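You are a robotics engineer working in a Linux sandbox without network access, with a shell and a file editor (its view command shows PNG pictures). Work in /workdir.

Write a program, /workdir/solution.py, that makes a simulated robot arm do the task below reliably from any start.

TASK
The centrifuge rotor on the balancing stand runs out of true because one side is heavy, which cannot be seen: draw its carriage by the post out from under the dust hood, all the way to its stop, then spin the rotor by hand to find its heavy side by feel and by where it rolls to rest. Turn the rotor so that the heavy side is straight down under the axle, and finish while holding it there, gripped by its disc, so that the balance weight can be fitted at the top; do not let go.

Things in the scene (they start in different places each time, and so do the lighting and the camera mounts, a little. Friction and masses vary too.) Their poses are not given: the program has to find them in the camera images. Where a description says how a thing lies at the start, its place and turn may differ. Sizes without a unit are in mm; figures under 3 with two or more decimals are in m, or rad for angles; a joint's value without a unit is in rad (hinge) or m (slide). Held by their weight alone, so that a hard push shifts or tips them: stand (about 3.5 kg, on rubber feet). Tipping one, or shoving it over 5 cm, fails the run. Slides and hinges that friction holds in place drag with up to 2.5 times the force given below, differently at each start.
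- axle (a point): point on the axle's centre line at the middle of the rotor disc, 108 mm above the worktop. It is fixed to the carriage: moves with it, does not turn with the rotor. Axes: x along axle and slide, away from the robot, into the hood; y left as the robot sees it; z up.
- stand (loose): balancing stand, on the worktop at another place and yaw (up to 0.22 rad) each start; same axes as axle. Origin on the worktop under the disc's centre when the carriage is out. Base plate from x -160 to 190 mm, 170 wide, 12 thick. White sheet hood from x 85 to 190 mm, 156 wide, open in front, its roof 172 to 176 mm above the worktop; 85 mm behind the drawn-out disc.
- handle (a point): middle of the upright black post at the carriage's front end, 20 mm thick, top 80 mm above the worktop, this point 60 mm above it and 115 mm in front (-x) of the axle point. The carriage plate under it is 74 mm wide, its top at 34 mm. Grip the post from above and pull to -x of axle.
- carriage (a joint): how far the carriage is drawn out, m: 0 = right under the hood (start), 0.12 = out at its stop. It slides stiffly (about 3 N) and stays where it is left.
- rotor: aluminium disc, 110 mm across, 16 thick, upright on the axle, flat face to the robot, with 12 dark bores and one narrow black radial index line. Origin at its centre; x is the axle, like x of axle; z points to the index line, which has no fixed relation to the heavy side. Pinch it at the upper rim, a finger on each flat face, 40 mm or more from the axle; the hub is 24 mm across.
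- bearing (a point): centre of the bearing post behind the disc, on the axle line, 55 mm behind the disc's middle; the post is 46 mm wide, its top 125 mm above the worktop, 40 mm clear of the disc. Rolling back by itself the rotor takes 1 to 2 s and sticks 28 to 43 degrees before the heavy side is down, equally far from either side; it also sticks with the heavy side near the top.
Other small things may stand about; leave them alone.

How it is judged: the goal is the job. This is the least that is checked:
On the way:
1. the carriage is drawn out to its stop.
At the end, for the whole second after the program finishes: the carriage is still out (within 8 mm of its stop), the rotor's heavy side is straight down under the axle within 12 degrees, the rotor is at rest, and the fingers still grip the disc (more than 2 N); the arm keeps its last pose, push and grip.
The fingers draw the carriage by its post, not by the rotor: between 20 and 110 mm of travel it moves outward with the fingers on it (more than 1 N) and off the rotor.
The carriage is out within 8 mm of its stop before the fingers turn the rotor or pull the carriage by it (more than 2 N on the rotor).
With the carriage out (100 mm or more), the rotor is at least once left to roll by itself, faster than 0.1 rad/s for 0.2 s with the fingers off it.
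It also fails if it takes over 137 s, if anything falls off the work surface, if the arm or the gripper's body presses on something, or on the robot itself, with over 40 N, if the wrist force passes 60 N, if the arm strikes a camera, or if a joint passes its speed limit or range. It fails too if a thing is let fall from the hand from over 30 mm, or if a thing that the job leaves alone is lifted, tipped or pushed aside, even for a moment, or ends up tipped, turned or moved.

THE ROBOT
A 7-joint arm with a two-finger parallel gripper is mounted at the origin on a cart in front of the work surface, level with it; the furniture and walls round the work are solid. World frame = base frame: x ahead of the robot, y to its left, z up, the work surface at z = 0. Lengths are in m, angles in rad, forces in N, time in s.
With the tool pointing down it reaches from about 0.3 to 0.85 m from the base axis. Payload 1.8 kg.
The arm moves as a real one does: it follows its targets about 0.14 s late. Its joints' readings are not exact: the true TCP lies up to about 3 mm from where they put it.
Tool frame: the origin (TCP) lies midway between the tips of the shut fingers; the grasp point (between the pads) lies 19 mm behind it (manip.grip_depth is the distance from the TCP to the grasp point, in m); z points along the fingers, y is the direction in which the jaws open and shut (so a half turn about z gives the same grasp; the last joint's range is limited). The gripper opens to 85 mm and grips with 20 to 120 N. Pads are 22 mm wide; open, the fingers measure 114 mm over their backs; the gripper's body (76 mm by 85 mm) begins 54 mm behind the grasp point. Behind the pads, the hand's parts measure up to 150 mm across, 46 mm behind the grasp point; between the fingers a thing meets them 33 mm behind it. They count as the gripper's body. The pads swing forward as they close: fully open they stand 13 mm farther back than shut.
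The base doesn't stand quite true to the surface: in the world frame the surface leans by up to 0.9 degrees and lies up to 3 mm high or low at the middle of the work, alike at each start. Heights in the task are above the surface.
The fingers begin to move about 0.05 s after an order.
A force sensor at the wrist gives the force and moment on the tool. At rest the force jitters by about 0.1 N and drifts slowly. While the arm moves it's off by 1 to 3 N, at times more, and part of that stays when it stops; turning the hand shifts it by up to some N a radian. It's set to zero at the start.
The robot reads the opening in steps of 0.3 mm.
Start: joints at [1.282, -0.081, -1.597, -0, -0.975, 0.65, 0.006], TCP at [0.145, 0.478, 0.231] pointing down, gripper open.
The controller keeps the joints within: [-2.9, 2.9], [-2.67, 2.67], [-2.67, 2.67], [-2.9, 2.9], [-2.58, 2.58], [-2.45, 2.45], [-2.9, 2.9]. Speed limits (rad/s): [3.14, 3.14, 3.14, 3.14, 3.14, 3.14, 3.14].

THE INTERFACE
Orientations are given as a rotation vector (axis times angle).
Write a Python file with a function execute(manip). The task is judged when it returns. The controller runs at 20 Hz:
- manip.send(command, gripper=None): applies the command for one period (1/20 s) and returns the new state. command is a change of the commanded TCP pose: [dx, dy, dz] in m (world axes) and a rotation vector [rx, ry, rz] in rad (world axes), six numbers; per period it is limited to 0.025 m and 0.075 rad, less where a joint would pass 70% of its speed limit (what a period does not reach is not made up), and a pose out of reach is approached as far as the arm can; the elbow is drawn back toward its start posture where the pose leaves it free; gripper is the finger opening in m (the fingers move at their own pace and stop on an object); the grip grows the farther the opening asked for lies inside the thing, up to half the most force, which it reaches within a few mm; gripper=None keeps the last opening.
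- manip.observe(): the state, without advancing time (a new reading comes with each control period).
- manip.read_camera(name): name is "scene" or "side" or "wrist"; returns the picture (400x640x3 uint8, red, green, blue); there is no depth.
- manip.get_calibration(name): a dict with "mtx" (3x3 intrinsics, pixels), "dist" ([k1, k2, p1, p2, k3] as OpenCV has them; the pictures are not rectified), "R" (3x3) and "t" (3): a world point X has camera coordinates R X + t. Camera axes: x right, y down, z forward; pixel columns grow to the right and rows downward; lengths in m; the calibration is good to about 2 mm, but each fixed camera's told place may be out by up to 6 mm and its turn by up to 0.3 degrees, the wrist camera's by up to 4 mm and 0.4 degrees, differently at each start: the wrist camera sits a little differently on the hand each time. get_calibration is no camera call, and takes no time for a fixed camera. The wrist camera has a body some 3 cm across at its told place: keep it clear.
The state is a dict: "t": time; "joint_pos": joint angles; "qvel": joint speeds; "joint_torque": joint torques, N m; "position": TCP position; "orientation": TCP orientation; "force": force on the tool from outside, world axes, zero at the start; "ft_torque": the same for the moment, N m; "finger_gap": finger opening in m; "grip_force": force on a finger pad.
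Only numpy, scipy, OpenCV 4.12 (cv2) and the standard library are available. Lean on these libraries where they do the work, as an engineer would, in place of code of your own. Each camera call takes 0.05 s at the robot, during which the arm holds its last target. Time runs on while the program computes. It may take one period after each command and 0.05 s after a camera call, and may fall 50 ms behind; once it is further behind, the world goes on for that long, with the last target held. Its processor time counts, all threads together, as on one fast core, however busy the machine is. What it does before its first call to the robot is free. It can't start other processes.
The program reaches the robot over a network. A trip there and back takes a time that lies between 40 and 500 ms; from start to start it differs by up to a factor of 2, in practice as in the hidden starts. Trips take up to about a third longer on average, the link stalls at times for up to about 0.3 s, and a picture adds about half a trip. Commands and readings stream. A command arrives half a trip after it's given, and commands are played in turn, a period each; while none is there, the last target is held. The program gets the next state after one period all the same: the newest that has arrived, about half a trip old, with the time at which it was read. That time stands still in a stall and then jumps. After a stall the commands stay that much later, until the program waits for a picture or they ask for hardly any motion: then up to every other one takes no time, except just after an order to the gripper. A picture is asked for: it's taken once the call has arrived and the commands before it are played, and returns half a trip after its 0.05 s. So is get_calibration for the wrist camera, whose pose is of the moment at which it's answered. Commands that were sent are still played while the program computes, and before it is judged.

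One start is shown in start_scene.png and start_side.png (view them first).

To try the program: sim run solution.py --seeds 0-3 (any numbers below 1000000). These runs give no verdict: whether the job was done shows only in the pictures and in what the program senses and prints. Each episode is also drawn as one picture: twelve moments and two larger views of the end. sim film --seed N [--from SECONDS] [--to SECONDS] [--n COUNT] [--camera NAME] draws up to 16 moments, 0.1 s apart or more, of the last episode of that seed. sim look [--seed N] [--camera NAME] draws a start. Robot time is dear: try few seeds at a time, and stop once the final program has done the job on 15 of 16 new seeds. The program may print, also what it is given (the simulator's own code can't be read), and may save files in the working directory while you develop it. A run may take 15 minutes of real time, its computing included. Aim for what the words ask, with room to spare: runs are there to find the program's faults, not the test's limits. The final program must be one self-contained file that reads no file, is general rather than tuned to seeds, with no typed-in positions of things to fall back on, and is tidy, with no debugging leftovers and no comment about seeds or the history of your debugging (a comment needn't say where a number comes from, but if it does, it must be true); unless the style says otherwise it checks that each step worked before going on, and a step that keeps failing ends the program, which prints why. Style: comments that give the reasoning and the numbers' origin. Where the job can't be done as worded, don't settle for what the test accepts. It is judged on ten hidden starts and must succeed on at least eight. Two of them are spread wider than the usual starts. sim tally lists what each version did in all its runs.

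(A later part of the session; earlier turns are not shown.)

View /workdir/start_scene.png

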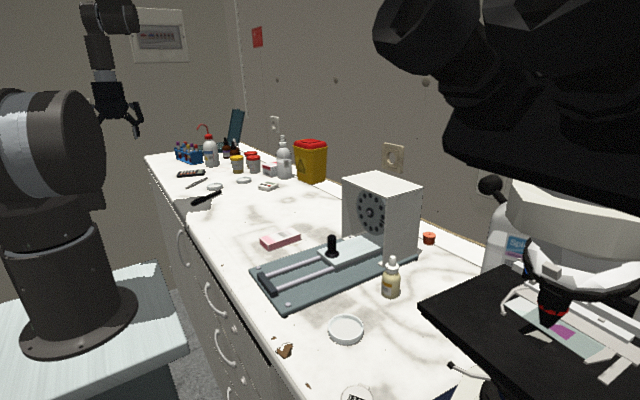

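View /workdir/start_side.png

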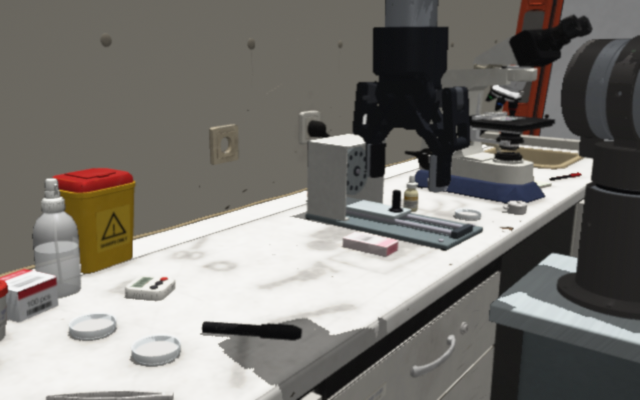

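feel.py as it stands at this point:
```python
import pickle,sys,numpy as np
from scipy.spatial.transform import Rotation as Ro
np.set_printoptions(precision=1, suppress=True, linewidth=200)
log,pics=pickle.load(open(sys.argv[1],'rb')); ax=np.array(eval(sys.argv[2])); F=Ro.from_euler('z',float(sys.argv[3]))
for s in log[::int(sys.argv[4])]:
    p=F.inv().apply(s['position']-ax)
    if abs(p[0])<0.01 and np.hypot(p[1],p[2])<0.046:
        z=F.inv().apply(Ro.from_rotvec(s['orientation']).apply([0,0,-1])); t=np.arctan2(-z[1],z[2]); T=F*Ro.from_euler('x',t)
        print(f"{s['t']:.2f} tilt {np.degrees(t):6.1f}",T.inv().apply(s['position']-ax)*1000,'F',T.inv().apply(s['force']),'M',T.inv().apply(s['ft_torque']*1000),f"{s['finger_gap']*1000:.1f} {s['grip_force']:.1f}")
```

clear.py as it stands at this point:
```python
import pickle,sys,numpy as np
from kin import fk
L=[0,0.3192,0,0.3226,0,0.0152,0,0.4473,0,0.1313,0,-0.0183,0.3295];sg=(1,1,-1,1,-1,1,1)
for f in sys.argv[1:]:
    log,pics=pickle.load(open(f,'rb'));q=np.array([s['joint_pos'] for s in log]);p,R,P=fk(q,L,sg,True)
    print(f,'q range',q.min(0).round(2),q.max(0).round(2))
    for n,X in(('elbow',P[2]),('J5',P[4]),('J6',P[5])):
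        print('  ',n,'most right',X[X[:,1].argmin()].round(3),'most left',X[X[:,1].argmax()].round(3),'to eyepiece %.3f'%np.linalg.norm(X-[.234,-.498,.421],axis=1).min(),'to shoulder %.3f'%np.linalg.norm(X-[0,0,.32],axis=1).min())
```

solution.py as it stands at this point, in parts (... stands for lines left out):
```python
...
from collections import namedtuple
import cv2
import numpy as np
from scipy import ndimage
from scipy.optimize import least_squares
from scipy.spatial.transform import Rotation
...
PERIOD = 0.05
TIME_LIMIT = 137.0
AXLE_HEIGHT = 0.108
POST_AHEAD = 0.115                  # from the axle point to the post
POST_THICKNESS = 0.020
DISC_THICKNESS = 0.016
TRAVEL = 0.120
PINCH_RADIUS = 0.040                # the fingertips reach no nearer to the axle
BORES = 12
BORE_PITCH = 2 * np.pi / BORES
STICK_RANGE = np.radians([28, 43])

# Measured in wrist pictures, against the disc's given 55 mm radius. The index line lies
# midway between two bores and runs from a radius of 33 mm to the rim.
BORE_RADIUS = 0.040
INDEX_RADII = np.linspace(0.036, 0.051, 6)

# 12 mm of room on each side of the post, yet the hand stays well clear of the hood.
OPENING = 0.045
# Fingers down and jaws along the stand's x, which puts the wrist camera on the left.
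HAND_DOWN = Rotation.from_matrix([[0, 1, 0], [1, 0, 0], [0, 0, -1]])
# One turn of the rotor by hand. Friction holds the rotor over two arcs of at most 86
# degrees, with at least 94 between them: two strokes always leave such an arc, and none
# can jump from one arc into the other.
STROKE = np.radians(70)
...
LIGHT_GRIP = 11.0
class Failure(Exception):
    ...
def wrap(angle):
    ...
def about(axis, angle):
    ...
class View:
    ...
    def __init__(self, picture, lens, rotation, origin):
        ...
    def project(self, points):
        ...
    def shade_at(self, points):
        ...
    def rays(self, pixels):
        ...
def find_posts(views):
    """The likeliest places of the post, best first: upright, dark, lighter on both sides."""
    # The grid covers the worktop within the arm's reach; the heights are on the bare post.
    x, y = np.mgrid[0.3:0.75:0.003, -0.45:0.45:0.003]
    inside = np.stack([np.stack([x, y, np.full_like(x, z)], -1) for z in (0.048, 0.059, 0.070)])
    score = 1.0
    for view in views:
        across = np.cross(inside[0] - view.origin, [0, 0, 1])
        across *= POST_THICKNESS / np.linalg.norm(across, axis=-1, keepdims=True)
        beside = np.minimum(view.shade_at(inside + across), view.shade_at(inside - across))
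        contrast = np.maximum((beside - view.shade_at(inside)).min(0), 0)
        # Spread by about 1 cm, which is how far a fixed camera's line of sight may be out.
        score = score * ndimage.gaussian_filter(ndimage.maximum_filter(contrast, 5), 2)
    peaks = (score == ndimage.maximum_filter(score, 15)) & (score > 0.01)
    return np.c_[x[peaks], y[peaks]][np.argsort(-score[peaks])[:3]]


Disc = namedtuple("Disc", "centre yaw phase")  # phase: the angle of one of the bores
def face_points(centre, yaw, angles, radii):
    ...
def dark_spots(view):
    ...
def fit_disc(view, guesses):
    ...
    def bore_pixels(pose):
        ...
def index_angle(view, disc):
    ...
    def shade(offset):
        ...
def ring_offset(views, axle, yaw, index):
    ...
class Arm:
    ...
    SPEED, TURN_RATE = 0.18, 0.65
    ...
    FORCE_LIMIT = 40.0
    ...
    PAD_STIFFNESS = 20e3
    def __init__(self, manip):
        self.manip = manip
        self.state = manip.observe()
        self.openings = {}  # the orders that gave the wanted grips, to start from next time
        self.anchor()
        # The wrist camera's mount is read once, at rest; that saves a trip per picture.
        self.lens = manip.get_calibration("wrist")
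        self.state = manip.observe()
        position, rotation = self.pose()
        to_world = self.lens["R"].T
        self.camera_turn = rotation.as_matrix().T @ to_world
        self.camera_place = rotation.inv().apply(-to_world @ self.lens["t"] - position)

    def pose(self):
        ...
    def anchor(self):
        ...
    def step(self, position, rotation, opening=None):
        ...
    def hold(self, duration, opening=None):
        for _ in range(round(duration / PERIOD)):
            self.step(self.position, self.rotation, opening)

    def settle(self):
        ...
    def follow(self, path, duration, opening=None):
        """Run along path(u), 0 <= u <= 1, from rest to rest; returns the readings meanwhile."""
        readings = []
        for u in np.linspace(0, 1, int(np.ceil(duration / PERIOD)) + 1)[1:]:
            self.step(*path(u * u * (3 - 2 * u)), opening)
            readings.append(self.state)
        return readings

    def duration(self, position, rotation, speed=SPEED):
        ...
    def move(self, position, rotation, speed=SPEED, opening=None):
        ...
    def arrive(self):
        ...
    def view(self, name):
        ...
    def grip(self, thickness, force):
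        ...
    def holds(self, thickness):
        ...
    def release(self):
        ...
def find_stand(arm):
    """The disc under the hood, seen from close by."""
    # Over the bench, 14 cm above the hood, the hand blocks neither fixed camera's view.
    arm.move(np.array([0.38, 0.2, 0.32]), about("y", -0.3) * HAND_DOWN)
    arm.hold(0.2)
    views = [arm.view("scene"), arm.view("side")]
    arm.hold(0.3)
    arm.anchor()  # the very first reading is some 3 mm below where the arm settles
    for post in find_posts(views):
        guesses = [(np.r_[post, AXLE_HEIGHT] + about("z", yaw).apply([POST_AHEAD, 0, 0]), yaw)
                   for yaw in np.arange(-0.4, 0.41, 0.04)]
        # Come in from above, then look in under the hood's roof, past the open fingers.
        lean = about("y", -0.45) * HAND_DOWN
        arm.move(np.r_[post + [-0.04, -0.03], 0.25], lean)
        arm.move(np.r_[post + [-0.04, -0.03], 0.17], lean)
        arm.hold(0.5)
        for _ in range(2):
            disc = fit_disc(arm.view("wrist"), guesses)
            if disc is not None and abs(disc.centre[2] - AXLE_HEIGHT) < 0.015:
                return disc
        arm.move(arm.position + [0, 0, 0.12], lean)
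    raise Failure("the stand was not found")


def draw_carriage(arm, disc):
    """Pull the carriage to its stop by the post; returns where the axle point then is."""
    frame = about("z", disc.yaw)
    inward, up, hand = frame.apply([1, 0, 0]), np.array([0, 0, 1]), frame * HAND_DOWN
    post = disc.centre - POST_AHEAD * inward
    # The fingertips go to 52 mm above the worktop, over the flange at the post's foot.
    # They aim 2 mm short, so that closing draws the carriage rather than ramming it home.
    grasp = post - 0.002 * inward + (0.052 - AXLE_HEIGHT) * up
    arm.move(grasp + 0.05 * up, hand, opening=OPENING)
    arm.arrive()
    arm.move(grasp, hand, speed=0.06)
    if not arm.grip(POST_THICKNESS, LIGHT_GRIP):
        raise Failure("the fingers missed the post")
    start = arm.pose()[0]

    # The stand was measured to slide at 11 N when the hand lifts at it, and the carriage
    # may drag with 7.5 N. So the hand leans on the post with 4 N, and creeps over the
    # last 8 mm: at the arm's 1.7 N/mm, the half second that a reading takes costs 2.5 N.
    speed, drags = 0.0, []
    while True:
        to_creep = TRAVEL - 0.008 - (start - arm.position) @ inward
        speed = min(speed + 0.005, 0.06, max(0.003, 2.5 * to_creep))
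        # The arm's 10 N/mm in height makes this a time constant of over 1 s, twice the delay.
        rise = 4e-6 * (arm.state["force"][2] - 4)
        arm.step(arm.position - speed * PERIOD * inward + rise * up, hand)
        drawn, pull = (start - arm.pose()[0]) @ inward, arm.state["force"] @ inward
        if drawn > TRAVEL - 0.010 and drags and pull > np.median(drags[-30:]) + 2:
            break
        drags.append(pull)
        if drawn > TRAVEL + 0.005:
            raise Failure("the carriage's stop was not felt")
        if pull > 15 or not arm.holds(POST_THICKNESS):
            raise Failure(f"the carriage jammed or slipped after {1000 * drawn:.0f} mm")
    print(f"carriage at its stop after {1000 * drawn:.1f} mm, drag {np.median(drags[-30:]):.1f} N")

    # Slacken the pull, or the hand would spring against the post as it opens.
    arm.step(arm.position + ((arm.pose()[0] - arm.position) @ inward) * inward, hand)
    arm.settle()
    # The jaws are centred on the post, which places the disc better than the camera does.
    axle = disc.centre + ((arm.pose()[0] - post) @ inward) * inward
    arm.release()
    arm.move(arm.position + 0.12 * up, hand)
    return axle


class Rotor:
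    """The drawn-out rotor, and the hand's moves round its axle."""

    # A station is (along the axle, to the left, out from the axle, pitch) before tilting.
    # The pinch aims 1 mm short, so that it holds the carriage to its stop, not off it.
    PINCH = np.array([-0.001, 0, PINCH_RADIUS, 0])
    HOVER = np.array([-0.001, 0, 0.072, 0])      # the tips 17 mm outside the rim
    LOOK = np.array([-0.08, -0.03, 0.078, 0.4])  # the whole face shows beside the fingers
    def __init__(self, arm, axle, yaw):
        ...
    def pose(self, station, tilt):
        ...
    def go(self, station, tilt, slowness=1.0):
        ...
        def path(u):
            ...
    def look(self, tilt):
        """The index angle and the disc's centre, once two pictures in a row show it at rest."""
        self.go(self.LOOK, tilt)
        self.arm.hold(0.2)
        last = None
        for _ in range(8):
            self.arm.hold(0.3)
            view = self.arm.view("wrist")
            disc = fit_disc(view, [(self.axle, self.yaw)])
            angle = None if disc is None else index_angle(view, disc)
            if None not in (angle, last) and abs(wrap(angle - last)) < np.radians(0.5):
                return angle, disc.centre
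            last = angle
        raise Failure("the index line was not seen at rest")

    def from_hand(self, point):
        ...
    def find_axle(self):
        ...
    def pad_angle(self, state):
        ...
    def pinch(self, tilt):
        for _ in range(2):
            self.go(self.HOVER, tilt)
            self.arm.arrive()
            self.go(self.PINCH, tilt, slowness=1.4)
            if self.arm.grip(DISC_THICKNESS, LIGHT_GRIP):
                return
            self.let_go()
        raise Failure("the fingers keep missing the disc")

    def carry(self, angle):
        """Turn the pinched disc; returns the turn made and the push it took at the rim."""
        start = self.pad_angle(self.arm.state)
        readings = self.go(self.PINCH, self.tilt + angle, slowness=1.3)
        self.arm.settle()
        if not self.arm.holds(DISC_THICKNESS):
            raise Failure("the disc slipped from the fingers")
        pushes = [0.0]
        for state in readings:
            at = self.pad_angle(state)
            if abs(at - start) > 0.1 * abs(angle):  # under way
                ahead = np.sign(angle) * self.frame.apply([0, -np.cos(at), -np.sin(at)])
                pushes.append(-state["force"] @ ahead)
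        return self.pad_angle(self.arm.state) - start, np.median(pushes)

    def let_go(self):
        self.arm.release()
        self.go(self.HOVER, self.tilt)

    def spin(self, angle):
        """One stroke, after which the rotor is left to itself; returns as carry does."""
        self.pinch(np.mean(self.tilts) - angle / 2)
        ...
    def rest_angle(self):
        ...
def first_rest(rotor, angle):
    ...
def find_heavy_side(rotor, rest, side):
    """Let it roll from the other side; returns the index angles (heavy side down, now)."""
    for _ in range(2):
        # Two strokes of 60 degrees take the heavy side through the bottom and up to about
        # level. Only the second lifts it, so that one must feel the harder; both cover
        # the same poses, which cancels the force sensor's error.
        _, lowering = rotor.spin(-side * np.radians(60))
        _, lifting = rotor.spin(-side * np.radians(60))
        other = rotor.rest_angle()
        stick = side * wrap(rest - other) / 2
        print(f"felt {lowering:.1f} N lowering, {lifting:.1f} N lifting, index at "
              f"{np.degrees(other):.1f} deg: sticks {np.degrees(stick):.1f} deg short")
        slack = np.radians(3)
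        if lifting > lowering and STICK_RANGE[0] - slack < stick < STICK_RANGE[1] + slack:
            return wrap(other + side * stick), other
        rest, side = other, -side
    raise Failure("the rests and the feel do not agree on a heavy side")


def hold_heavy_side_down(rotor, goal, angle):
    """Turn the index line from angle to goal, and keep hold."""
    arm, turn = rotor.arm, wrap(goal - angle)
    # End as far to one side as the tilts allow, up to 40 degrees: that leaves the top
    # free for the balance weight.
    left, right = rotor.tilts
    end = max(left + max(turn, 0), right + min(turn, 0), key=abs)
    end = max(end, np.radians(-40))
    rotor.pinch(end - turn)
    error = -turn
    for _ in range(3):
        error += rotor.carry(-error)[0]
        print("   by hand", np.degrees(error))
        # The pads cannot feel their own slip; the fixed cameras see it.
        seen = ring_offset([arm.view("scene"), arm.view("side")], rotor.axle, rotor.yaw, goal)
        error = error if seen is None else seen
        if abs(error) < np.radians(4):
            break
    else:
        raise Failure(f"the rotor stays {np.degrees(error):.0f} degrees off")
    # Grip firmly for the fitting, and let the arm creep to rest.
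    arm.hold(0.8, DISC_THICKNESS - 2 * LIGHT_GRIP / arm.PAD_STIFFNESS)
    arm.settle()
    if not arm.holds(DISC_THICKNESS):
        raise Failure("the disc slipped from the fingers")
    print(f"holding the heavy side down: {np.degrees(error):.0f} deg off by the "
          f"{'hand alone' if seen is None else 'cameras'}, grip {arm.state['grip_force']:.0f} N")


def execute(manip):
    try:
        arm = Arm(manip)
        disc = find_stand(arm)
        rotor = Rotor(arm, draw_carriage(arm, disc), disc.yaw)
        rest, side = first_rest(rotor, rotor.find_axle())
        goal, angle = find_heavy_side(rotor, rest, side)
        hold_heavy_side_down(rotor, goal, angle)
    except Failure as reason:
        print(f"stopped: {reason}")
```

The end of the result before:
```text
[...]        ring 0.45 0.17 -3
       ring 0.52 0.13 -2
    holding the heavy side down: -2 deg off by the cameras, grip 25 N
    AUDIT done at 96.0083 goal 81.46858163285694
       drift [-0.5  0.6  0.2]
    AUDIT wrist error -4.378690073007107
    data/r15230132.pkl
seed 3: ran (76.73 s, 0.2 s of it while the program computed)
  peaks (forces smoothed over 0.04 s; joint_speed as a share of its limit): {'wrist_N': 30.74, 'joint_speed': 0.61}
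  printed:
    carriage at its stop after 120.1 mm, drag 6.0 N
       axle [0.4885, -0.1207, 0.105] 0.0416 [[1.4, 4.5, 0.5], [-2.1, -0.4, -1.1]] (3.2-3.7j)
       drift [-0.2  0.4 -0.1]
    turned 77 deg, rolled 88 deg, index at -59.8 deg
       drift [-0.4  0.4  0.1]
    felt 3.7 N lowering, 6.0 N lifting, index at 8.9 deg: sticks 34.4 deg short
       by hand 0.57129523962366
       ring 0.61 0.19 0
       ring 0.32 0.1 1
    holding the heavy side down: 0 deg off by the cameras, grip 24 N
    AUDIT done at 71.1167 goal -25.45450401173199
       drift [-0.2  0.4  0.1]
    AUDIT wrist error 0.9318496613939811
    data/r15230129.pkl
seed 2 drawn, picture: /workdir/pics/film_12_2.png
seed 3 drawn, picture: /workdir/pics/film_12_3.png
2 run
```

```bash
cd /workdir; python3 feel.py data/r15230132.pkl "[0.4476, -0.1554, 0.1044]" -0.1766 4 | awk '$NF>1'; python3 clear.py data/r15230132.pkl
```

View /workdir/pics/film_12_2.png

```text
34.55 tilt  -52.1 [ 1.3  0.3 39.9] F [-2.6 -0.1  8.2] M [521.3 490.6 -28.5] 15.6 12.6
34.75 tilt  -52.1 [ 1.3  0.3 39.9] F [-2.5 -0.1  8.2] M [521.8 491.6 -31.3] 15.6 12.6
34.92 tilt  -52.1 [ 1.3  0.3 39.9] F [-2.7 -0.1  8.1] M [534.  490.3 -34.5] 15.6 12.7
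35.17 tilt  -51.3 [ 3.2  0.3 39.9] F [-3.   1.  10.4] M [585.2 624.9 -77.9] 15.6 12.8
35.34 tilt  -48.4 [ 3.2  0.3 40. ] F [-2.4  1.  10.7] M [629.6 506.2 -78. ] 15.6 12.8
35.55 tilt  -43.1 [ 3.1  0.1 40.2] F [-1.8  2.9 11.6] M [923.6 241.4 -56.9] 15.6 12.9
35.65 tilt  -40.6 [ 3.  -0.2 40.4] F [-0.3  3.3 12.5] M [897.6  14.  -42. ] 15.6 13.0
35.92 tilt  -31.6 [ 2.8 -0.3 40.7] F [ 0.6  3.9 12.6] M [1024.6 -185.1  -40.9] 15.6 13.1
36.07 tilt  -25.5 [ 2.7 -0.4 41. ] F [-0.3  4.1 13.8] M [1181.7 -305.1  -15.8] 15.6 13.3
36.34 tilt  -13.9 [ 2.1 -1.3 40.8] F [ 2.7  3.1 24. ] M [ 862.2 -724.8    7.7] 15.6 14.7
36.58 tilt   -4.1 [ 0.7 -2.7 40.6] F [ 3.5  3.5 16.2] M [ 748.2 -681.6   72.1] 15.6 14.1
36.74 tilt    1.9 [-0.7 -2.8 40.7] F [ 1.8  3.5 14.5] M [ 770.9 -629.5  112.4] 15.6 14.1
36.88 tilt    5.1 [-0.9 -4.7 40.3] F [ 3.1 -1.  10.3] M [-415.9 -584.8   52.7] 15.6 14.0
37.08 tilt   10.2 [-1.1 -4.9 40.4] F [ 3.1  1.7 12.7] M [ 111.9 -554.1  103.3] 15.6 14.4
37.93 tilt   17.2 [-1.4 -5.3 40.3] F [ 2.7  1.2 11.8] M [ 116.2 -556.   142.7] 15.6 14.5
38.07 tilt   17.2 [-1.4 -5.3 40.3] F [ 2.8  0.9 11.9] M [ 112.8 -566.1  142.8] 15.6 14.5
38.22 tilt   17.2 [-1.4 -5.3 40.3] F [ 2.6  0.9 11.9] M [ 111.8 -560.6  148.1] 15.6 14.5
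47.13 tilt  -47.2 [ 1.2 -0.1 39.9] F [-3.2 -1.2  5.1] M [226.7 540.7 -12.7] 15.6 12.4
47.35 tilt  -47.2 [ 1.2 -0.1 39.9] F [-3.2 -1.4  5.8] M [210.1 548.2  -4.3] 15.6 12.5
47.56 tilt  -47.2 [ 1.2 -0.1 39.9] F [-3.2 -1.4  5.9] M [211.8 547.8 -19.9] 15.6 12.5
47.77 tilt  -47.0 [ 2.5 -0.  39.8] F [-4.1 -0.4 13. ] M [314.4 687.5 -58.1] 15.6 13.2
47.95 tilt  -44.9 [ 3.4 -0.2 39.9] F [-3.2  0.6 10.4] M [580.9 597.1 -54.3] 15.6 12.8
48.14 tilt  -40.9 [ 3.3 -0.1 40.1] F [-0.7  0.2 12.6] M [483.9 268.  -72.7] 15.6 13.2
48.36 tilt  -33.9 [ 3.1 -0.3 40.4] F [-0.   1.9 13.8] M [791.   69.6 -36.2] 15.6 13.2
48.57 tilt  -25.7 [ 2.9 -0.4 40.7] F [ 1.   3.5 14.3] M [1001.3  -72.1   -2.7] 15.6 13.4
48.75 tilt  -18.1 [ 2.7 -0.4 40.8] F [ 1.5  5.  26.7] M [1036.4 -313.9    3.2] 15.6 15.0
48.97 tilt   -9.0 [ 2.3 -1.3 40.6] F [ 2.3  5.2 24. ] M [1023.7 -676.2   48.6] 15.6 14.9
49.18 tilt   -0.7 [ 1.1 -2.  40.6] F [ 2.1  5.8 15.9] M [1169.9 -608.   104.2] 15.6 13.8
49.33 tilt    4.2 [ 0.5 -2.7 40.6] F [ 3.3  5.3 14.8] M [1077.2 -623.6  129.4] 15.6 14.0
49.59 tilt   10.2 [ 0.1 -3.8 40.4] F [ 3.6  5.3 14.7] M [ 954.9 -596.1  160.9] 15.6 14.3
50.31 tilt   12.3 [-0.4 -3.9 40.4] F [ 2.8  3.8 13.5] M [ 618.3 -624.5  133. ] 15.6 14.2
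50.49 tilt   12.3 [-0.4 -3.9 40.4] F [ 2.9  3.7 13.4] M [ 617.9 -635.7  134.7] 15.6 14.2
50.66 tilt   12.3 [-0.4 -3.9 40.4] F [ 3.   3.6 13.4] M [ 609.3 -632.9  130.5] 15.6 14.2
55.86 tilt  -47.1 [ 1.5  0.1 39.9] F [-1.3 -0.6  3. ] M [402.5 162.4  -2.5] 15.6 12.2
56.17 tilt  -47.1 [ 1.5  0.2 39.9] F [-1.3 -0.3  3.9] M [428.  140.4  -5.3] 15.6 12.3
56.33 tilt  -47.1 [ 1.5  0.2 39.9] F [-1.1 -0.   4.1] M [462.7 113.  -16.8] 15.6 12.3
56.58 tilt  -47.0 [ 1.8  0.2 39.7] F [-4.   1.4 13. ] M [699.5 601.4 -77.9] 15.6 13.5
56.73 tilt  -46.0 [ 2.4  0.3 39.8] F [-2.7  0.4 13.6] M [ 463.   397.4 -111.3] 15.6 13.5
56.93 tilt  -42.2 [ 2.3  0.2 40. ] F [-1.3  2.5 13.4] M [676.7 199.3 -92.4] 15.6 13.6
57.16 tilt  -35.3 [ 2.1 -0.  40.3] F [-0.1  3.3 13. ] M [ 968.8 -129.   -64. ] 15.6 13.6
57.38 tilt  -26.7 [ 1.9 -0.1 40.6] F [ 1.9  3.3 13.7] M [1110.2 -313.8  -24.3] 15.6 13.7
57.58 tilt  -18.7 [ 1.6 -0.  40.7] F [ 2.6  4.5 27.5] M [1053.7 -532.3  -15.1] 15.6 15.2
57.72 tilt  -12.7 [ 1.4 -0.1 41. ] F [ 2.3  6.1 25.8] M [1276.7 -677.1   22.8] 15.6 15.2
57.95 tilt   -3.3 [ 0.8 -0.4 41.2] F [ 3.1  7.5 19. ] M [1601.2 -728.    78.3] 15.6 14.2
58.13 tilt    3.1 [-0.7 -1.  41.2] F [ 3.1  7.2 17.7] M [1373.9 -627.5  102.5] 15.6 14.4
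58.38 tilt    9.4 [-1.1 -1.9 41.1] F [ 2.8  6.1 18. ] M [1223.6 -633.4  122.5] 15.6 14.6
59.07 tilt   12.5 [-1.2 -2.5 41. ] F [ 3.3  4.8 15.8] M [ 781.3 -766.8  116.7] 15.6 14.4
59.23 tilt   12.5 [-1.2 -2.5 41. ] F [ 3.3  4.6 15.8] M [ 787.5 -768.4  112.6] 15.6 14.4
67.19 tilt   12.8 [-1.1 -0.9 40.3] F [-0.5 -0.8  3. ] M [-384.2    3.7  107.8] 15.6 13.3
67.34 tilt   12.8 [-1.1 -0.8 40.2] F [-0.3 -0.9  3.2] M [-447.3  -57.9  114.2] 15.6 13.4
67.58 tilt   12.8 [-1.1 -0.8 40.2] F [ 0.  -1.3  3.6] M [-534.4 -122.1  109. ] 15.6 13.4
67.78 tilt   12.8 [-1.1 -0.7 40.2] F [ 0.1 -2.   3.9] M [-676.  -150.9   94.9] 15.6 13.5
68.01 tilt   12.3 [-1.1  0.5 39.9] F [-0.5 -3.2 14.6] M [-938.7  -76.6  137.7] 15.6 15.7
68.21 tilt    9.1 [-1.   0.3 39.9] F [ 0.4 -3.  14.1] M [-953.7 -133.6  143.3] 15.6 15.9
68.40 tilt    3.8 [-0.8  0.3 39.9] F [-0.3 -4.1 11.2] M [-1085.5  -264.8   119.3] 15.6 15.7
68.61 tilt   -3.5 [-0.5  0.9 39.6] F [ 1.6 -4.6  9.9] M [-1091.4  -520.6    89.4] 15.6 15.5
68.81 tilt  -11.6 [-0.3  1.3 39.5] F [ 4.6 -4.  -2.5] M [-1045.1  -941.6    65.9] 15.6 13.5
69.01 tilt  -20.0 [ 0.1  1.9 39.2] F [ 1.9 -5.  -2. ] M [-958.4 -516.7   45.9] 15.6 12.9
69.17 tilt  -26.6 [ 0.2  2.2 39. ] F [ 2.1 -5.1 -3.8] M [-986.6 -623.9   10.1] 15.6 12.8
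69.41 tilt  -35.6 [ 0.4  4.3 38.2] F [ 3.5 -3.2  5.5] M [-682.1 -926.1  -47.1] 15.6 13.3
69.62 tilt  -41.8 [ 0.5  4.7 37.8] F [ 4.7 -5.1  3.6] M [ -700.4 -1097.4  -103.1] 15.6 13.0
70.35 tilt  -46.8 [ 0.6  4.7 37.7] F [ 6.  -4.1  0.7] M [ -440.2 -1265.7   -95.8] 15.6 12.6
70.57 tilt  -46.8 [ 0.6  4.7 37.7] F [ 5.9 -4.1  0.6] M [ -415.1 -1272.1   -90.4] 15.6 12.6
70.72 tilt  -46.8 [ 0.6  4.7 37.7] F [ 6.  -4.3  0.6] M [ -416.9 -1264.7   -94.6] 15.6 12.6
75.97 tilt   12.8 [-1.1 -0.4 39.9] F [0.2 0.3 1.3] M [ -65.1 -111.    88. ] 15.6 13.1
76.24 tilt   12.8 [-1.1 -0.4 39.9] F [0.6 0.4 1.7] M [ -79.9 -211.3  102.7] 15.6 13.2
76.42 tilt   12.8 [-1.2 -0.4 39.9] F [0.9 0.5 1.7] M [ -96.5 -279.5  109.3] 15.6 13.3
76.54 tilt   12.8 [-1.2 -0.4 39.9] F [1.  0.3 1.7] M [-114.  -326.5  107. ] 15.6 13.3
76.83 tilt   12.0 [-1.1 -0.3 39.8] F [ 0.9 -2.7  7.2] M [-657.8 -367.4  168.3] 15.6 14.7
77.03 tilt    8.6 [-1.  -0.4 39.8] F [ 1.3 -3.2  6.7] M [-686.8 -429.4  160.1] 15.6 14.8
77.23 tilt    2.9 [-0.8 -0.5 39.7] F [ 1.9 -4.4  4.8] M [-848.4 -530.7  144.8] 15.6 14.6
77.43 tilt   -4.3 [-0.5 -0.6 39.6] F [ 3.4 -4.9  3.4] M [-1019.5  -720.8   111.8] 15.6 14.5
77.62 tilt  -11.8 [-0.3 -0.7 39.6] F [ 4.2 -4.6 -8.7] M [-1125.  -1037.8    81.4] 15.6 12.8
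77.78 tilt  -18.4 [ 0.  -0.7 39.4] F [ 2.8 -6.  -7.4] M [-1223.5  -629.7    58. ] 15.6 12.6
77.93 tilt  -25.1 [ 0.2 -0.6 39.2] F [ 2.7 -6.1 -8.5] M [-1290.8  -650.8    37.1] 15.6 12.6
78.16 tilt  -33.8 [ 0.4  0.4 38.7] F [ 3.4 -7.2  2.5] M [-1096.  -771.    14.] 15.6 13.2
78.44 tilt  -42.4 [ 0.5  1.5 38.2] F [ 4.1 -6.1  2.2] M [-1063.3  -968.5   -57.2] 15.6 12.8
79.14 tilt  -47.0 [ 0.6  2.  37.9] F [ 4.9 -5.  -1. ] M [ -581.  -1049.8   -31.1] 15.6 12.4
79.35 tilt  -47.0 [ 0.6  2.  37.9] F [ 4.9 -4.8 -1. ] M [ -559.8 -1059.9   -24.8] 15.6 12.4
79.55 tilt  -47.0 [ 0.6  2.1 37.9] F [ 5.1 -4.8 -1.2] M [ -79.7 -720.2   -3.5] 16.3 1.4
87.65 tilt  -20.0 [ 0.2  0.1 39.6] F [-1.   0.7  6.8] M [377.6  88.3  24.9] 15.6 13.5
87.81 tilt  -20.0 [ 0.2  0.1 39.6] F [-1.2  1.1  6.7] M [384.5 104.9  35.6] 15.6 13.5
88.02 tilt  -20.0 [ 0.2  0.1 39.6] F [-1.   0.9  6.7] M [383.4  93.4  27.2] 15.6 13.5
88.16 tilt  -20.0 [ 0.2 -0.2 39.6] F [-2.2  3.3  8.5] M [890.6 285.7   8.7] 15.6 13.8
88.42 tilt  -16.2 [ 0.  -0.1 39.6] F [ 0.8  3.4 19.9] M [ 860.2 -169.5  -66.3] 15.6 15.2
88.63 tilt   -9.0 [-0.3 -0.2 39.8] F [ 0.6  5.  21.2] M [1129.7 -317.1  -10.2] 15.6 15.2
88.82 tilt   -1.7 [-0.6 -0.9 40. ] F [ 2.1  5.3 10.3] M [1125.7 -506.4   55.6] 15.6 13.5
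89.05 tilt    7.5 [-1.  -2.2 40. ] F [ 1.7  5.7 10.6] M [ 961.4 -581.2  123.1] 15.6 13.7
89.78 tilt   17.3 [-1.3 -4.2 39.9] F [2.2 2.9 8. ] M [ 402.5 -501.1  127.7] 15.6 13.7
91.58 tilt   17.3 [-1.3 -4.2 39.9] F [2.2 2.8 7.9] M [ 369.2 -519.9  131.1] 15.6 13.7
91.81 tilt   17.3 [-1.3 -4.2 39.9] F [2.4 2.7 7.8] M [ 375.4 -515.5  116.2] 15.6 13.7
92.01 tilt   17.3 [-1.3 -4.2 39.8] F [2.  2.7 8.3] M [ 371.3 -501.7  152.7] 15.6 13.9
92.17 tilt   16.1 [-1.3 -4.4 39.9] F [2.4 1.9 2.1] M [ 268.2 -573.7  227.3] 15.6 14.3
92.33 tilt   13.8 [-1.2 -4.1 39.9] F [ 2.7 -1.   1.3] M [-462.9 -588.3  166. ] 15.6 14.0
94.53 tilt   10.6 [-1.1 -2.1 40. ] F [ 2.8 -4.2  0.6] M [-1134.   -657.2    99.1] 15.6 13.3
94.72 tilt   10.6 [-1.1 -2.1 40. ] F [ 2.7 -4.2  0.5] M [-1137.4  -647.8    99.9] 15.6 13.3
94.92 tilt   10.6 [-1.1 -2.1 40. ] F [ 2.8 -4.1  0.5] M [-1132.5  -653.3   102.6] 15.6 13.3
95.11 tilt   10.6 [-1.1 -2.2 40. ] F [ 2.7 -4.   0.9] M [-1194.7  -623.3   144.4] 15.6 24.7
95.29 tilt   10.6 [-1.1 -2.1 40. ] F [ 2.6 -4.8 -0. ] M [-1314.4  -659.7   140.3] 15.6 24.6
95.49 tilt   10.6 [-1.1 -2.1 40. ] F [ 2.8 -4.8  0.4] M [-1336.7  -672.1   152.8] 15.6 24.6
96.17 tilt   10.6 [-1.1 -2.1 40. ] F [ 2.7 -4.9  0.3] M [-1332.3  -670.1   152.5] 15.6 24.6
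96.33 tilt   10.6 [-1.1 -2.1 40. ] F [ 2.7 -5.1  0.2] M [-1340.5  -674.1   146.5] 15.6 24.6
data/r15230132.pkl q range [-1.05 -0.89 -2.38 -0.85 -1.2   0.17 -2.42] [ 1.28  0.26 -1.6   0.5  -0.84  0.74  0.01]
   elbow most right [-0.092 -0.118  0.605] most left [-0.122  0.158  0.573] to eyepiece 0.529 to shoulder 0.322
   J5 most right [ 0.361 -0.25   0.604] most left [0.106 0.409 0.663] to eyepiece 0.309 to shoulder 0.307
   J6 most right [ 0.425 -0.263  0.495] most left [0.128 0.485 0.558] to eyepiece 0.242 to shoulder 0.297
```

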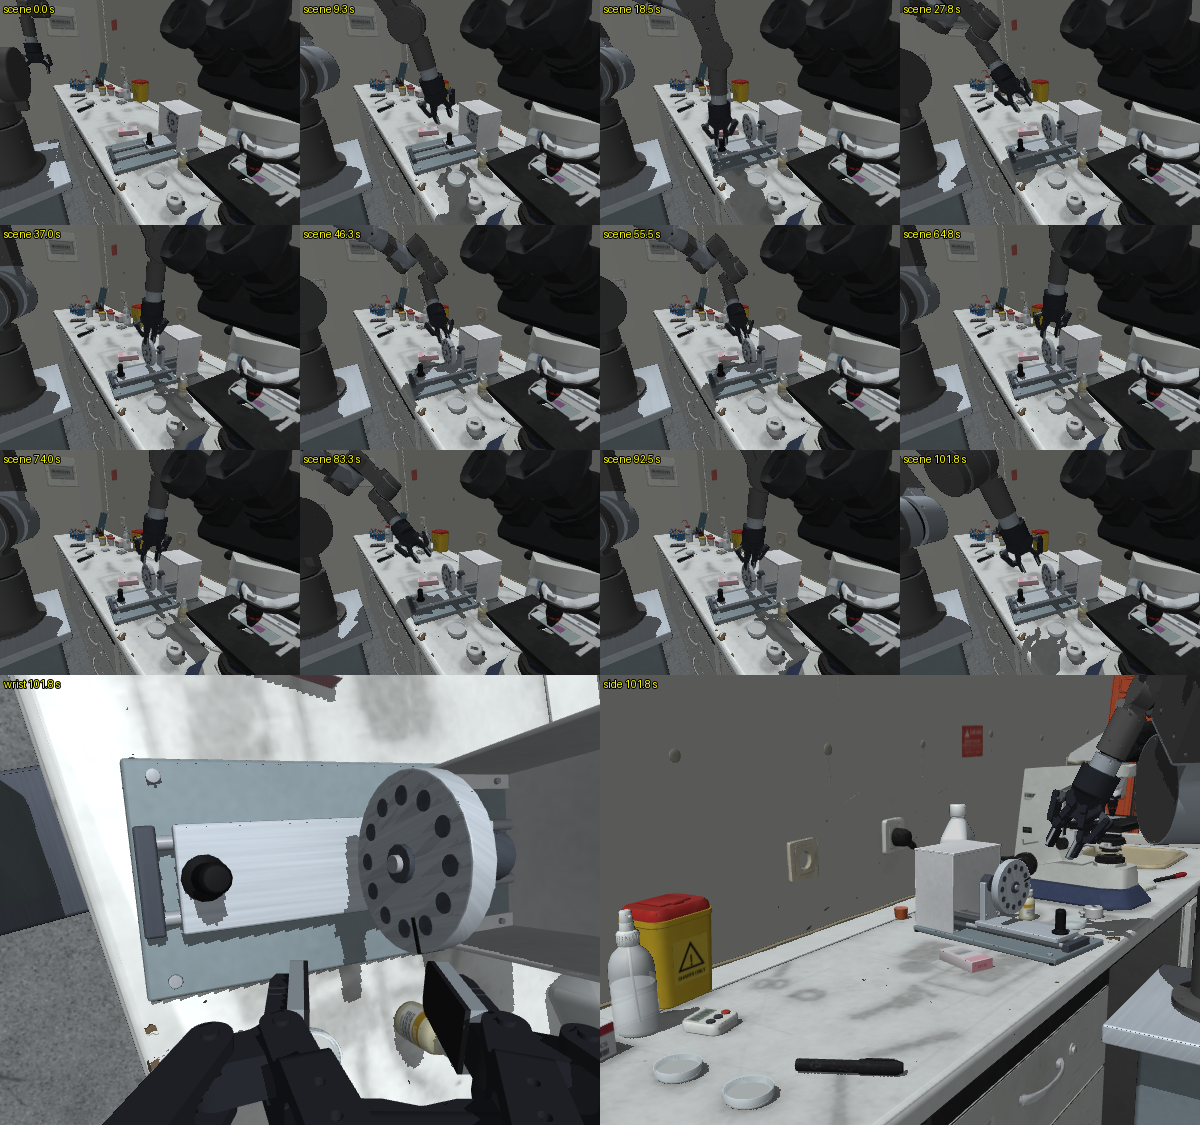

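```bash
cd /workdir; python3 - <<'E'
import pickle,numpy as np
for f in ['data/r15230132.pkl','data/r15230129.pkl']:
    log,_=pickle.load(open(f,'rb'))
    print([(round(s['t'],1),int(abs(s['qvel']).argmax())+1,round(float(abs(s['qvel']).max()),2)) for s in log[::2] if abs(s['qvel']).max()>1.55])
s=open('solution.py').read()
a=s.index('    def carry('); b=s.index('    def let_go')
s=s[:a]+'''    def carry(self, angle):
        """Turn the pinched disc; returns the turn made and the mean push it took at the rim."""
        start = self.pad_angle(self.arm.state)
        readings = self.go(self.CARRY, self.tilt + angle, slowness=1.3)
        readings += self.arm.hold(0.3)
        self.arm.settle()
        if not self.arm.holds(DISC_THICKNESS):
            raise Failure("the disc slipped from the fingers")
        at = np.array([self.pad_angle(state) for state in readings])
        forces = self.frame.inv().apply([state["force"] for state in readings])
        pushes = forces[:, 1] * np.cos(at) + forces[:, 2] * np.sin(at)
        # Averaged over angle (work per radian), so that the link's delay does not matter.
        push = np.sum(pushes[1:] * np.diff(at)) / max(np.ptp(at), 0.01)
        print("   radial", np.round(np.percentile(-forces[:, 1] * np.sin(at) + forces[:, 2] * np.cos(at), [0, 50, 100])), "x", np.round(np.percentile(forces[:, 0], [0, 50, 100])), "grip", round(min(s["grip_force"] for s in readings)), "over", round(np.degrees(self.pad_angle(self.arm.state) - start - angle), 1))
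        return self.pad_angle(self.arm.state) - start, push

'''+s[b:]
s=s.replace('''        for _ in range(round(duration / PERIOD)):
            self.step(self.position, self.rotation, opening)
''','''        return self.follow(lambda u: (self.position, self.rotation), duration, opening)
''').replace("int(np.ceil(duration / PERIOD)) + 1","round(duration / PERIOD) + 1")
s=s.replace('''    HOVER = np''','''    # The pads swing forward as they close, pressing on the axle: this takes that back.
    CARRY = PINCH + [0, 0, 0.0012, 0]
    HOVER = np''')
s=s.replace('''LIGHT_GRIP):
                return
''','''LIGHT_GRIP):
                self.go(self.CARRY, tilt)
                return
''')
s=s.replace('''        error += rotor.carry(-error)[0]
''','''        # The hand tends to run a few degrees past, so a correction makes up only part.
        error += rotor.carry(-error * (0.7 if attempt else 1))[0]
        arm.hold(0.5)  # the arm's last creep
''').replace('''    error = -turn
    for _ in range(3):''','''    error = -turn
    for attempt in range(3):''')
a=s.index('    # Grip firmly'); b=s.index('    if not arm.holds(DISC_THICKNESS):\n        raise Failure("the disc slipped from the fingers")\n    print')
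s=s[:a]+s[b:]
s=s.replace('''    for _ in range(2):
        # Two strokes of 60''','''    last = None
    for _ in range(2):
        # Two strokes of 60''').replace('''        if lifting > lowering and STICK_RANGE[0] - slack < stick < STICK_RANGE[1] + slack:
            return wrap(other + side * stick), other
        rest, side = other, -side''','''        # The feel differs by only 1 to 2 N, so a repeated roll may confirm in its place.
        confirmed = lifting > lowering or (last is not None and abs(stick - last) < slack)
        if confirmed and STICK_RANGE[0] - slack < stick < STICK_RANGE[1] + slack:
            return wrap(other + side * stick), other
        rest, side, last = other, -side, stick''')
open('solution.py','w').write(s)
E
cat solution.py audit.py wrap.py > dev.py; sim run dev.py --seeds 1-2
```

```text
[(27.1, 1, 1.78), (27.2, 1, 2.06), (27.3, 1, 2.12), (27.4, 1, 2.04), (27.5, 1, 1.72)]
[(27.9, 1, 1.57), (28.1, 1, 1.84), (28.1, 1, 1.92), (28.2, 1, 1.85)]
seed 1: ran (96.78 s, 0.15 s of it while the program computed)
  peaks (forces smoothed over 0.04 s; joint_speed as a share of its limit): {'wrist_N': 18.88, 'joint_speed': 0.58}
  printed:
    carriage at its stop after 119.5 mm, drag 7.0 N
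       axle [0.4669, 0.2234, 0.0999] 0.2049 [[-1.5, 1.8, 1.0], [-3.0, -1.2, -4.5]] (4.2-3.9j)
       radial [-18. -10.   4.] x [1. 5. 7.] grip 11 over -0.5
       drift [ 0.2 -0.4  0.1]
    turned 70 deg, rolled 88 deg, index at -60.0 deg
       radial [-0.  8. 11.] x [1. 2. 3.] grip 12 over 1.5
       radial [-12.  -3.   5.] x [1. 2. 6.] grip 11 over -1.6
       drift [-0.1 -0.3 -0.1]
    felt 4.2 N lowering, 4.0 N lifting, index at 1.9 deg: sticks 30.9 deg short
       radial [ 2.  4. 18.] x [-1.  2.  6.] grip 13 over -3.6
       radial [ 3.  5. 19.] x [-1.  2.  6.] grip 13 over -2.9
       drift [-0.2  0.1 -0. ]
    felt 3.8 N lowering, 4.3 N lifting, index at -59.6 deg: sticks 30.7 deg short
       radial [-12.  -4.   3.] x [1. 3. 7.] grip 12 over -2.7
       by hand -2.7453817350351657
       ring 0.5 0.16 0
       ring 0.39 0.09 -1
    holding the heavy side down: 0 deg off by the cameras, grip 13 N
    AUDIT done at 91.3583 goal -28.88218474282518
       drift [ 0.2 -0.4  0. ]
    AUDIT wrist error -1.6000650622014512
    data/r15375021.pkl
seed 2: ran (80.17 s, 0.19 s of it while the program computed)
  peaks (forces smoothed over 0.04 s; joint_speed as a share of its limit): {'wrist_N': 22.83, 'joint_speed': 0.68}
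  printed:
    carriage at its stop after 120.1 mm, drag 3.2 N
       axle [0.4476, -0.1554, 0.1044] -0.1766 [[2.8, 5.1, 3.1], [-0.6, -0.4, -1.8]] (5.9-3.3j)
       radial [ 6. 10. 22.] x [-4. -0.  4.] grip 12 over 5.7
       drift [-0.   0.5  0.1]
    turned 76 deg, rolled 61 deg, index at 43.2 deg
       radial [ 0.  6. 16.] x [-4.  2.  4.] grip 12 over 1.4
       radial [ 6.  8. 22.] x [-4. -1.  4.] grip 12 over 3.7
       drift [-0.4  0.5 -0.1]
    felt 2.5 N lowering, 5.5 N lifting, index at 119.4 deg: sticks 38.1 deg short
       radial [-13.  -2.   5.] x [-0.  2.  6.] grip 12 over 0.9
       by hand 0.9120238040904406
       ring 0.52 0.15 0
       ring 0.44 0.14 2
    holding the heavy side down: 0 deg off by the cameras, grip 12 N
    AUDIT done at 74.3667 goal 81.27430809789368
       drift [-0.   0.2 -0.5]
    AUDIT wrist error 0.7416108814030581
    data/r15375028.pkl
seed 1 drawn, picture: /workdir/pics/film_14_1.png
seed 2 drawn, picture: /workdir/pics/film_14_2.png
2 run
```

```bash
cd /workdir; cat > torque.py <<'E'
import pickle,numpy as np
from scipy.spatial.transform import Rotation as Ro
np.set_printoptions(precision=2, suppress=True, linewidth=200)
for f,ax,yaw in[('r15375021',[0.4669, 0.2234, 0.0999],0.2049),('r15375028',[0.4476, -0.1554, 0.1044],-.1766),('r15230132',[0.4476, -0.1554, 0.1044],-.1766),('r15230129',[0.4885, -0.1207, 0.105],.0416)]:
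    log,_=pickle.load(open(f'data/{f}.pkl','rb'));F=Ro.from_euler('z',yaw).inv()
    g=np.array([s['grip_force']>5 and s['finger_gap']<.017 for s in log]); e=np.where(np.diff(g.astype(int)))[0]; print(f)
    for a,b in zip(e[::2],e[1::2]):
        L=log[a+1:b]; R=F*Ro.from_rotvec([s['orientation'] for s in L]); p=F.apply(np.array([s['position'] for s in L])-ax)
        f_=F.apply([s['force'] for s in L]); m=F.apply([s['ft_torque'] for s in L]); z=R.apply([0,0,-1]); t=np.arctan2(-z[:,1],z[:,2])
        ft=R.inv().apply(f_); mt=R.inv().apply(m); lev=np.polyfit(ft[:,1],mt[:,0],1)[0]
        o=[]
        for d in(0.19,0.2,0.21,0.22):
            tau=-(m+np.cross(p+d*z,f_))[:,0]-0.78*np.sin(t); o.append((tau[1:]*np.diff(t)).sum()/np.ptp(t))
        pad=p+.007*z; o.append((-np.cross(pad,f_)[1:,0]*np.diff(t)).sum()/np.ptp(t))
        print(f'{np.degrees(t[0]):5.0f}{np.degrees(t[-1]):5.0f} lever {lev:.3f}',np.array(o))
E
python3 torque.py
```

```text
r15375021
  -35   35 lever -0.201 [0.08 0.09 0.1  0.11 0.05]
  -30   30 lever -0.210 [0.19 0.23 0.27 0.31 0.2 ]
  -30   30 lever -0.206 [0.28 0.32 0.36 0.4  0.2 ]
   30  -30 lever -0.181 [-0.09 -0.06 -0.02  0.02  0.17]
   30  -30 lever -0.188 [-0.08 -0.04  0.    0.05  0.2 ]
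    4   35 lever -0.176 [ 0.1   0.09  0.08  0.07 -0.03]
r15375028
  -52   17 lever -0.194 [0.1  0.13 0.16 0.19 0.16]
  -47   13 lever -0.190 [0.11 0.13 0.16 0.18 0.14]
  -47   12 lever -0.197 [0.19 0.25 0.3  0.35 0.27]
   -2  -40 lever -0.185 [0.07 0.07 0.07 0.07 0.01]
r15230132
  -52   17 lever -0.199 [0.13 0.15 0.18 0.21 0.16]
  -47   12 lever -0.190 [0.21 0.25 0.29 0.33 0.21]
  -47   12 lever -0.193 [0.19 0.24 0.29 0.33 0.24]
   13  -47 lever -0.191 [-0.11 -0.07 -0.03  0.02  0.21]
   13  -47 lever -0.178 [-0.05  0.01  0.06  0.11  0.24]
  -20   11 lever -0.187 [0.1  0.15 0.2  0.25 0.23]
r15230129
  -48   21 lever -0.201 [0.15 0.19 0.23 0.26 0.19]
  -43   16 lever -0.197 [0.19 0.23 0.26 0.3  0.2 ]
  -43   17 lever -0.199 [0.23 0.29 0.35 0.41 0.27]
   -6  -40 lever -0.171 [-0.03 -0.04 -0.05 -0.06 -0.05]
```

```bash
cd /workdir; python3 - <<'E'
import re
s=open('solution.py').read()
s=re.sub(r'\n +print\("   [^\n]*','',s)
s=s.replace("[0, 0, 0.0012, 0]","[0, 0, 0.0008, 0]")
s=s.replace('''    # The grid covers the worktop within the arm's reach; the heights are on the bare post.
    x, y = np.mgrid[0.3:0.75:0.003, -0.45:0.45:0.003]''','''    # The grid covers the free worktop in front of the arm; the heights are on the bare post.
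    x, y = np.mgrid[0.33:0.68:0.003, -0.35:0.42:0.003]''')
s=s.replace('''        score = score * ndimage.gaussian_filter(ndimage.maximum_filter(contrast, 5), 2)
    peaks = (score == ndimage.maximum_filter(score, 15)) & (score > 0.01)''','''        # The 0.1 leaves a chance to a post that something hides from one of the cameras.
        score = score * (0.1 + ndimage.gaussian_filter(ndimage.maximum_filter(contrast, 5), 2))
    peaks = (score == ndimage.maximum_filter(score, 15)) & (score > 0.05)''')
a=s.index('def draw_carriage'); b=s.index('    # The stand was measured')
s=s[:a]+'''def grip_post(arm):
    """Find the stand and take hold of the post; returns the disc as it was seen."""
    for _ in range(2):
        disc = find_stand(arm)
        frame = about("z", disc.yaw)
        # The fingertips go to 52 mm above the worktop, over the flange at the post's foot.
        # They aim 2 mm short, so that closing draws the carriage rather than ramming it.
        grasp = disc.centre + frame.apply([-POST_AHEAD - 0.002, 0, 0.052 - AXLE_HEIGHT])
        arm.move(grasp + 0.05 * UP, frame * HAND_DOWN, opening=OPENING)
        arm.arrive()
        arm.move(grasp, frame * HAND_DOWN, speed=0.06)
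        if arm.grip(POST_THICKNESS):
            return disc
        arm.release()
        arm.move(grasp + 0.2 * UP, frame * HAND_DOWN)
    raise Failure("the fingers keep missing the post")


def draw_carriage(arm, disc):
    """Pull the gripped post to the stop and let go; returns where the axle point then is."""
    inward, hand = about("z", disc.yaw).apply([1, 0, 0]), arm.rotation
    start = arm.pose()[0]

'''+s[b:]
s=s.replace("rise * up","rise * UP").replace("0.12 * up","0.12 * UP")
s=s.replace('''# 12 mm of room''','''UP = np.array([0.0, 0.0, 1.0])
# 12 mm of room''').replace("view.origin, [0, 0, 1])","view.origin, UP)")
s=s.replace('''        if drawn > TRAVEL - 0.010 and drags and pull > np.median(drags[-30:]) + 2:
            break
        drags.append(pull)
        if drawn > TRAVEL + 0.005:
            raise Failure("the carriage's stop was not felt")
        if pull > 15 or not arm.holds(POST_THICKNESS):
            raise Failure(f"the carriage jammed or slipped after {1000 * drawn:.0f} mm")
    print(f"carriage at its stop after {1000 * drawn:.1f} mm, drag {np.median(drags[-30:]):.1f} N")
''','''        if pull > 15 or not arm.holds(POST_THICKNESS):
            raise Failure(f"the carriage jammed or slipped after {1000 * drawn:.0f} mm")
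        pulls.append(pull)
        drag = np.median(pulls[-30:])
        # Past the full travel it can only be the whole stand that is following.
        if (drawn > TRAVEL - 0.010 and pull > drag + 2) or drawn > TRAVEL + 0.003:
            break
    print(f"carriage at its stop after {1000 * drawn:.1f} mm, drag {drag:.1f} N")
''').replace("speed, drags =","speed, pulls =")
s=s.replace("# Slacken the pull, or the hand would spring against the post as it opens.","# Take back the overrun, which pulls at the stand.")
s=s.replace("axle = disc.centre + ((arm.pose()[0] - post) @ inward) * inward","axle = disc.centre + ((arm.pose()[0] - disc.centre) @ inward + POST_AHEAD) * inward")
a=s.index('    def grip('); b=s.index('    def holds')
s=s[:a]+'''    def grip(self, thickness):
        """Close lightly on a thing of known thickness; says whether it is between the pads."""
        # Stop 6 mm short first, so that the pads meet the thing slowly.
        self.hold(0.25, thickness + 0.006)
        opening = thickness - LIGHT_GRIP / self.PAD_STIFFNESS
        for partway in np.linspace(thickness + 0.006, opening, 6):
            self.hold(PERIOD, partway)
        for _ in range(4):
            self.hold(0.1, opening)
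            self.settle()
            excess = self.state["grip_force"] - LIGHT_GRIP
            if abs(excess) < 0.4 * LIGHT_GRIP:
                break
            opening += excess / self.PAD_STIFFNESS
        return self.holds(thickness)

'''+s[b:]
s=s.replace("        self.openings = {}  # the orders that gave the wanted grips, to start from next time\n","").replace("arm.grip(DISC_THICKNESS, LIGHT_GRIP)","arm.grip(DISC_THICKNESS)")
s=s.replace('''        self.go(self.LOOK, tilt)
''','''        # Here the wrist is near the base, and tilting swings the first joint fast.
        self.go(self.LOOK, tilt, slowness=1.0 if tilt == self.tilt else 1.5)
''')
s=s.replace('''        confirmed = lifting > lowering or (last is not None and abs(stick - last) < slack)
        if confirmed and STICK''','''        # A repeat and the last turn take up to 40 s; short of that, the rests must do alone.
        confirmed = lifting > lowering or (last is not None and abs(stick - last) < slack)
        late = rotor.arm.state["t"] > TIME_LIMIT - 45
        if (confirmed or late) and STICK''')
s=s.replace('''        arm.hold(0.5)  # the arm's last creep
''','''        rotor.hold_still()
''').replace('''    def let_go(self):''','''    def hold_still(self):
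        """Wait until the arm's last creep has died away: under 0.2 degrees in a second."""
        for _ in range(4):
            if np.ptp([self.pad_angle(state) for state in self.arm.hold(1.0)]) < np.radians(0.2):
                return

    def let_go(self):''')
s=s.replace("        disc = find_stand(arm)\n        rotor =","        disc = grip_post(arm)\n        rotor =")
open('solution.py','w').write(s)
E
cat > audit.py <<'E'

_h=hold_heavy_side_down
def hold_heavy_side_down(rotor,goal,angle):
    _h(rotor,goal,angle); t=rotor.arm.state['t']
    L=rotor.arm.hold(2.0); a=np.array([rotor.pad_angle(s) for s in L])
    print(f"AUDIT done at {t:.0f}s tilt {np.degrees(rotor.tilt):.0f}; then 2 s: moved {np.degrees(np.ptp(a)):.2f} deg, max step {abs(np.diff(a)).max()/.05:.3f} rad/s, min grip {min(s['grip_force'] for s in L):.1f}")
    rotor.let_go(); a,c=rotor.look(rotor.tilt)
    print(f'AUDIT wrist error {np.degrees(wrap(a-goal)):.1f}; axle',rotor.axle.round(3),f'yaw {rotor.yaw:.2f} drift',np.round(1000*(rotor.from_hand(c)-rotor.expected),1))
E
cat solution.py audit.py wrap.py > dev.py; sim run dev.py --seeds 10-13
```

```text
seed 10: ran (79.9 s, 0.14 s of it while the program computed)
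  peaks (forces smoothed over 0.04 s; joint_speed as a share of its limit): {'wrist_N': 18.07, 'joint_speed': 0.44}
  printed:
    carriage at its stop after 119.9 mm, drag 5.4 N
    turned 72 deg, rolled 75 deg, index at -164.4 deg
    felt 4.3 N lowering, 5.3 N lifting, index at -100.1 deg: sticks 32.2 deg short
    holding the heavy side down: 0 deg off by the cameras, grip 13 N
    AUDIT done at 72s tilt -35; then 2 s: moved 0.00 deg, max step 0.001 rad/s, min grip 13.2
    AUDIT wrist error 1.0; axle [0.514 0.029 0.103] yaw -0.15 drift [-0.2 -0.1  0.2]
    data/r15521016.pkl
seed 11: ran (114.12 s, 0.2 s of it while the program computed)
  peaks (forces smoothed over 0.04 s; joint_speed as a share of its limit): {'wrist_N': 28.08, 'joint_speed': 0.46}
  printed:
    carriage at its stop after 119.9 mm, drag 4.2 N
    turned 76 deg, rolled 80 deg, index at 113.1 deg
    felt 2.8 N lowering, 1.7 N lifting, index at -167.1 deg: sticks 39.9 deg short
    felt 4.8 N lowering, 5.6 N lifting, index at 113.6 deg: sticks 39.6 deg short
    holding the heavy side down: -2 deg off by the cameras, grip 13 N
    AUDIT done at 106s tilt 19; then 2 s: moved 0.01 deg, max step 0.001 rad/s, min grip 12.6
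    AUDIT wrist error -3.5; axle [ 0.486 -0.108  0.104] yaw -0.20 drift [ 0.1 -0.1 -0.2]
    data/r15521224.pkl
seed 12: ran (84.79 s, 0.21 s of it while the program computed)
  peaks (forces smoothed over 0.04 s; joint_speed as a share of its limit): {'wrist_N': 15.57, 'joint_speed': 0.44}
  printed:
    carriage at its stop after 119.7 mm, drag 5.4 N
    turned 72 deg, rolled 82 deg, index at -130.6 deg
    felt 4.5 N lowering, 5.3 N lifting, index at -65.7 deg: sticks 32.5 deg short
    holding the heavy side down: 0 deg off by the cameras, grip 14 N
    AUDIT done at 77s tilt -35; then 2 s: moved 0.00 deg, max step 0.001 rad/s, min grip 13.8
    AUDIT wrist error 2.4; axle [0.52  0.041 0.103] yaw -0.14 drift [-0.3 -0.1  0.2]
    data/r15521016.pkl
seed 13: ran (83.24 s, 0.12 s of it while the program computed)
  peaks (forces smoothed over 0.04 s; joint_speed as a share of its limit): {'wrist_N': 15.54, 'joint_speed': 0.45}
  printed:
    carriage at its stop after 120.0 mm, drag 4.6 N
    turned 77 deg, rolled 90 deg, index at 126.8 deg
    felt 3.0 N lowering, 4.5 N lifting, index at -167.3 deg: sticks 32.9 deg short
    holding the heavy side down: 1 deg off by the cameras, grip 12 N
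    AUDIT done at 75s tilt -36; then 2 s: moved 0.01 deg, max step 0.002 rad/s, min grip 12.1
    AUDIT wrist error 1.2; axle [ 0.514 -0.018  0.103] yaw -0.10 drift [0.  0.2 0.4]
    data/r15521169.pkl
seed 10 drawn, picture: /workdir/pics/film_18_10.png
seed 11 drawn, picture: /workdir/pics/film_18_11.png
seed 12 drawn, picture: /workdir/pics/film_18_12.png
seed 13 drawn, picture: /workdir/pics/film_18_13.png
4 run
```

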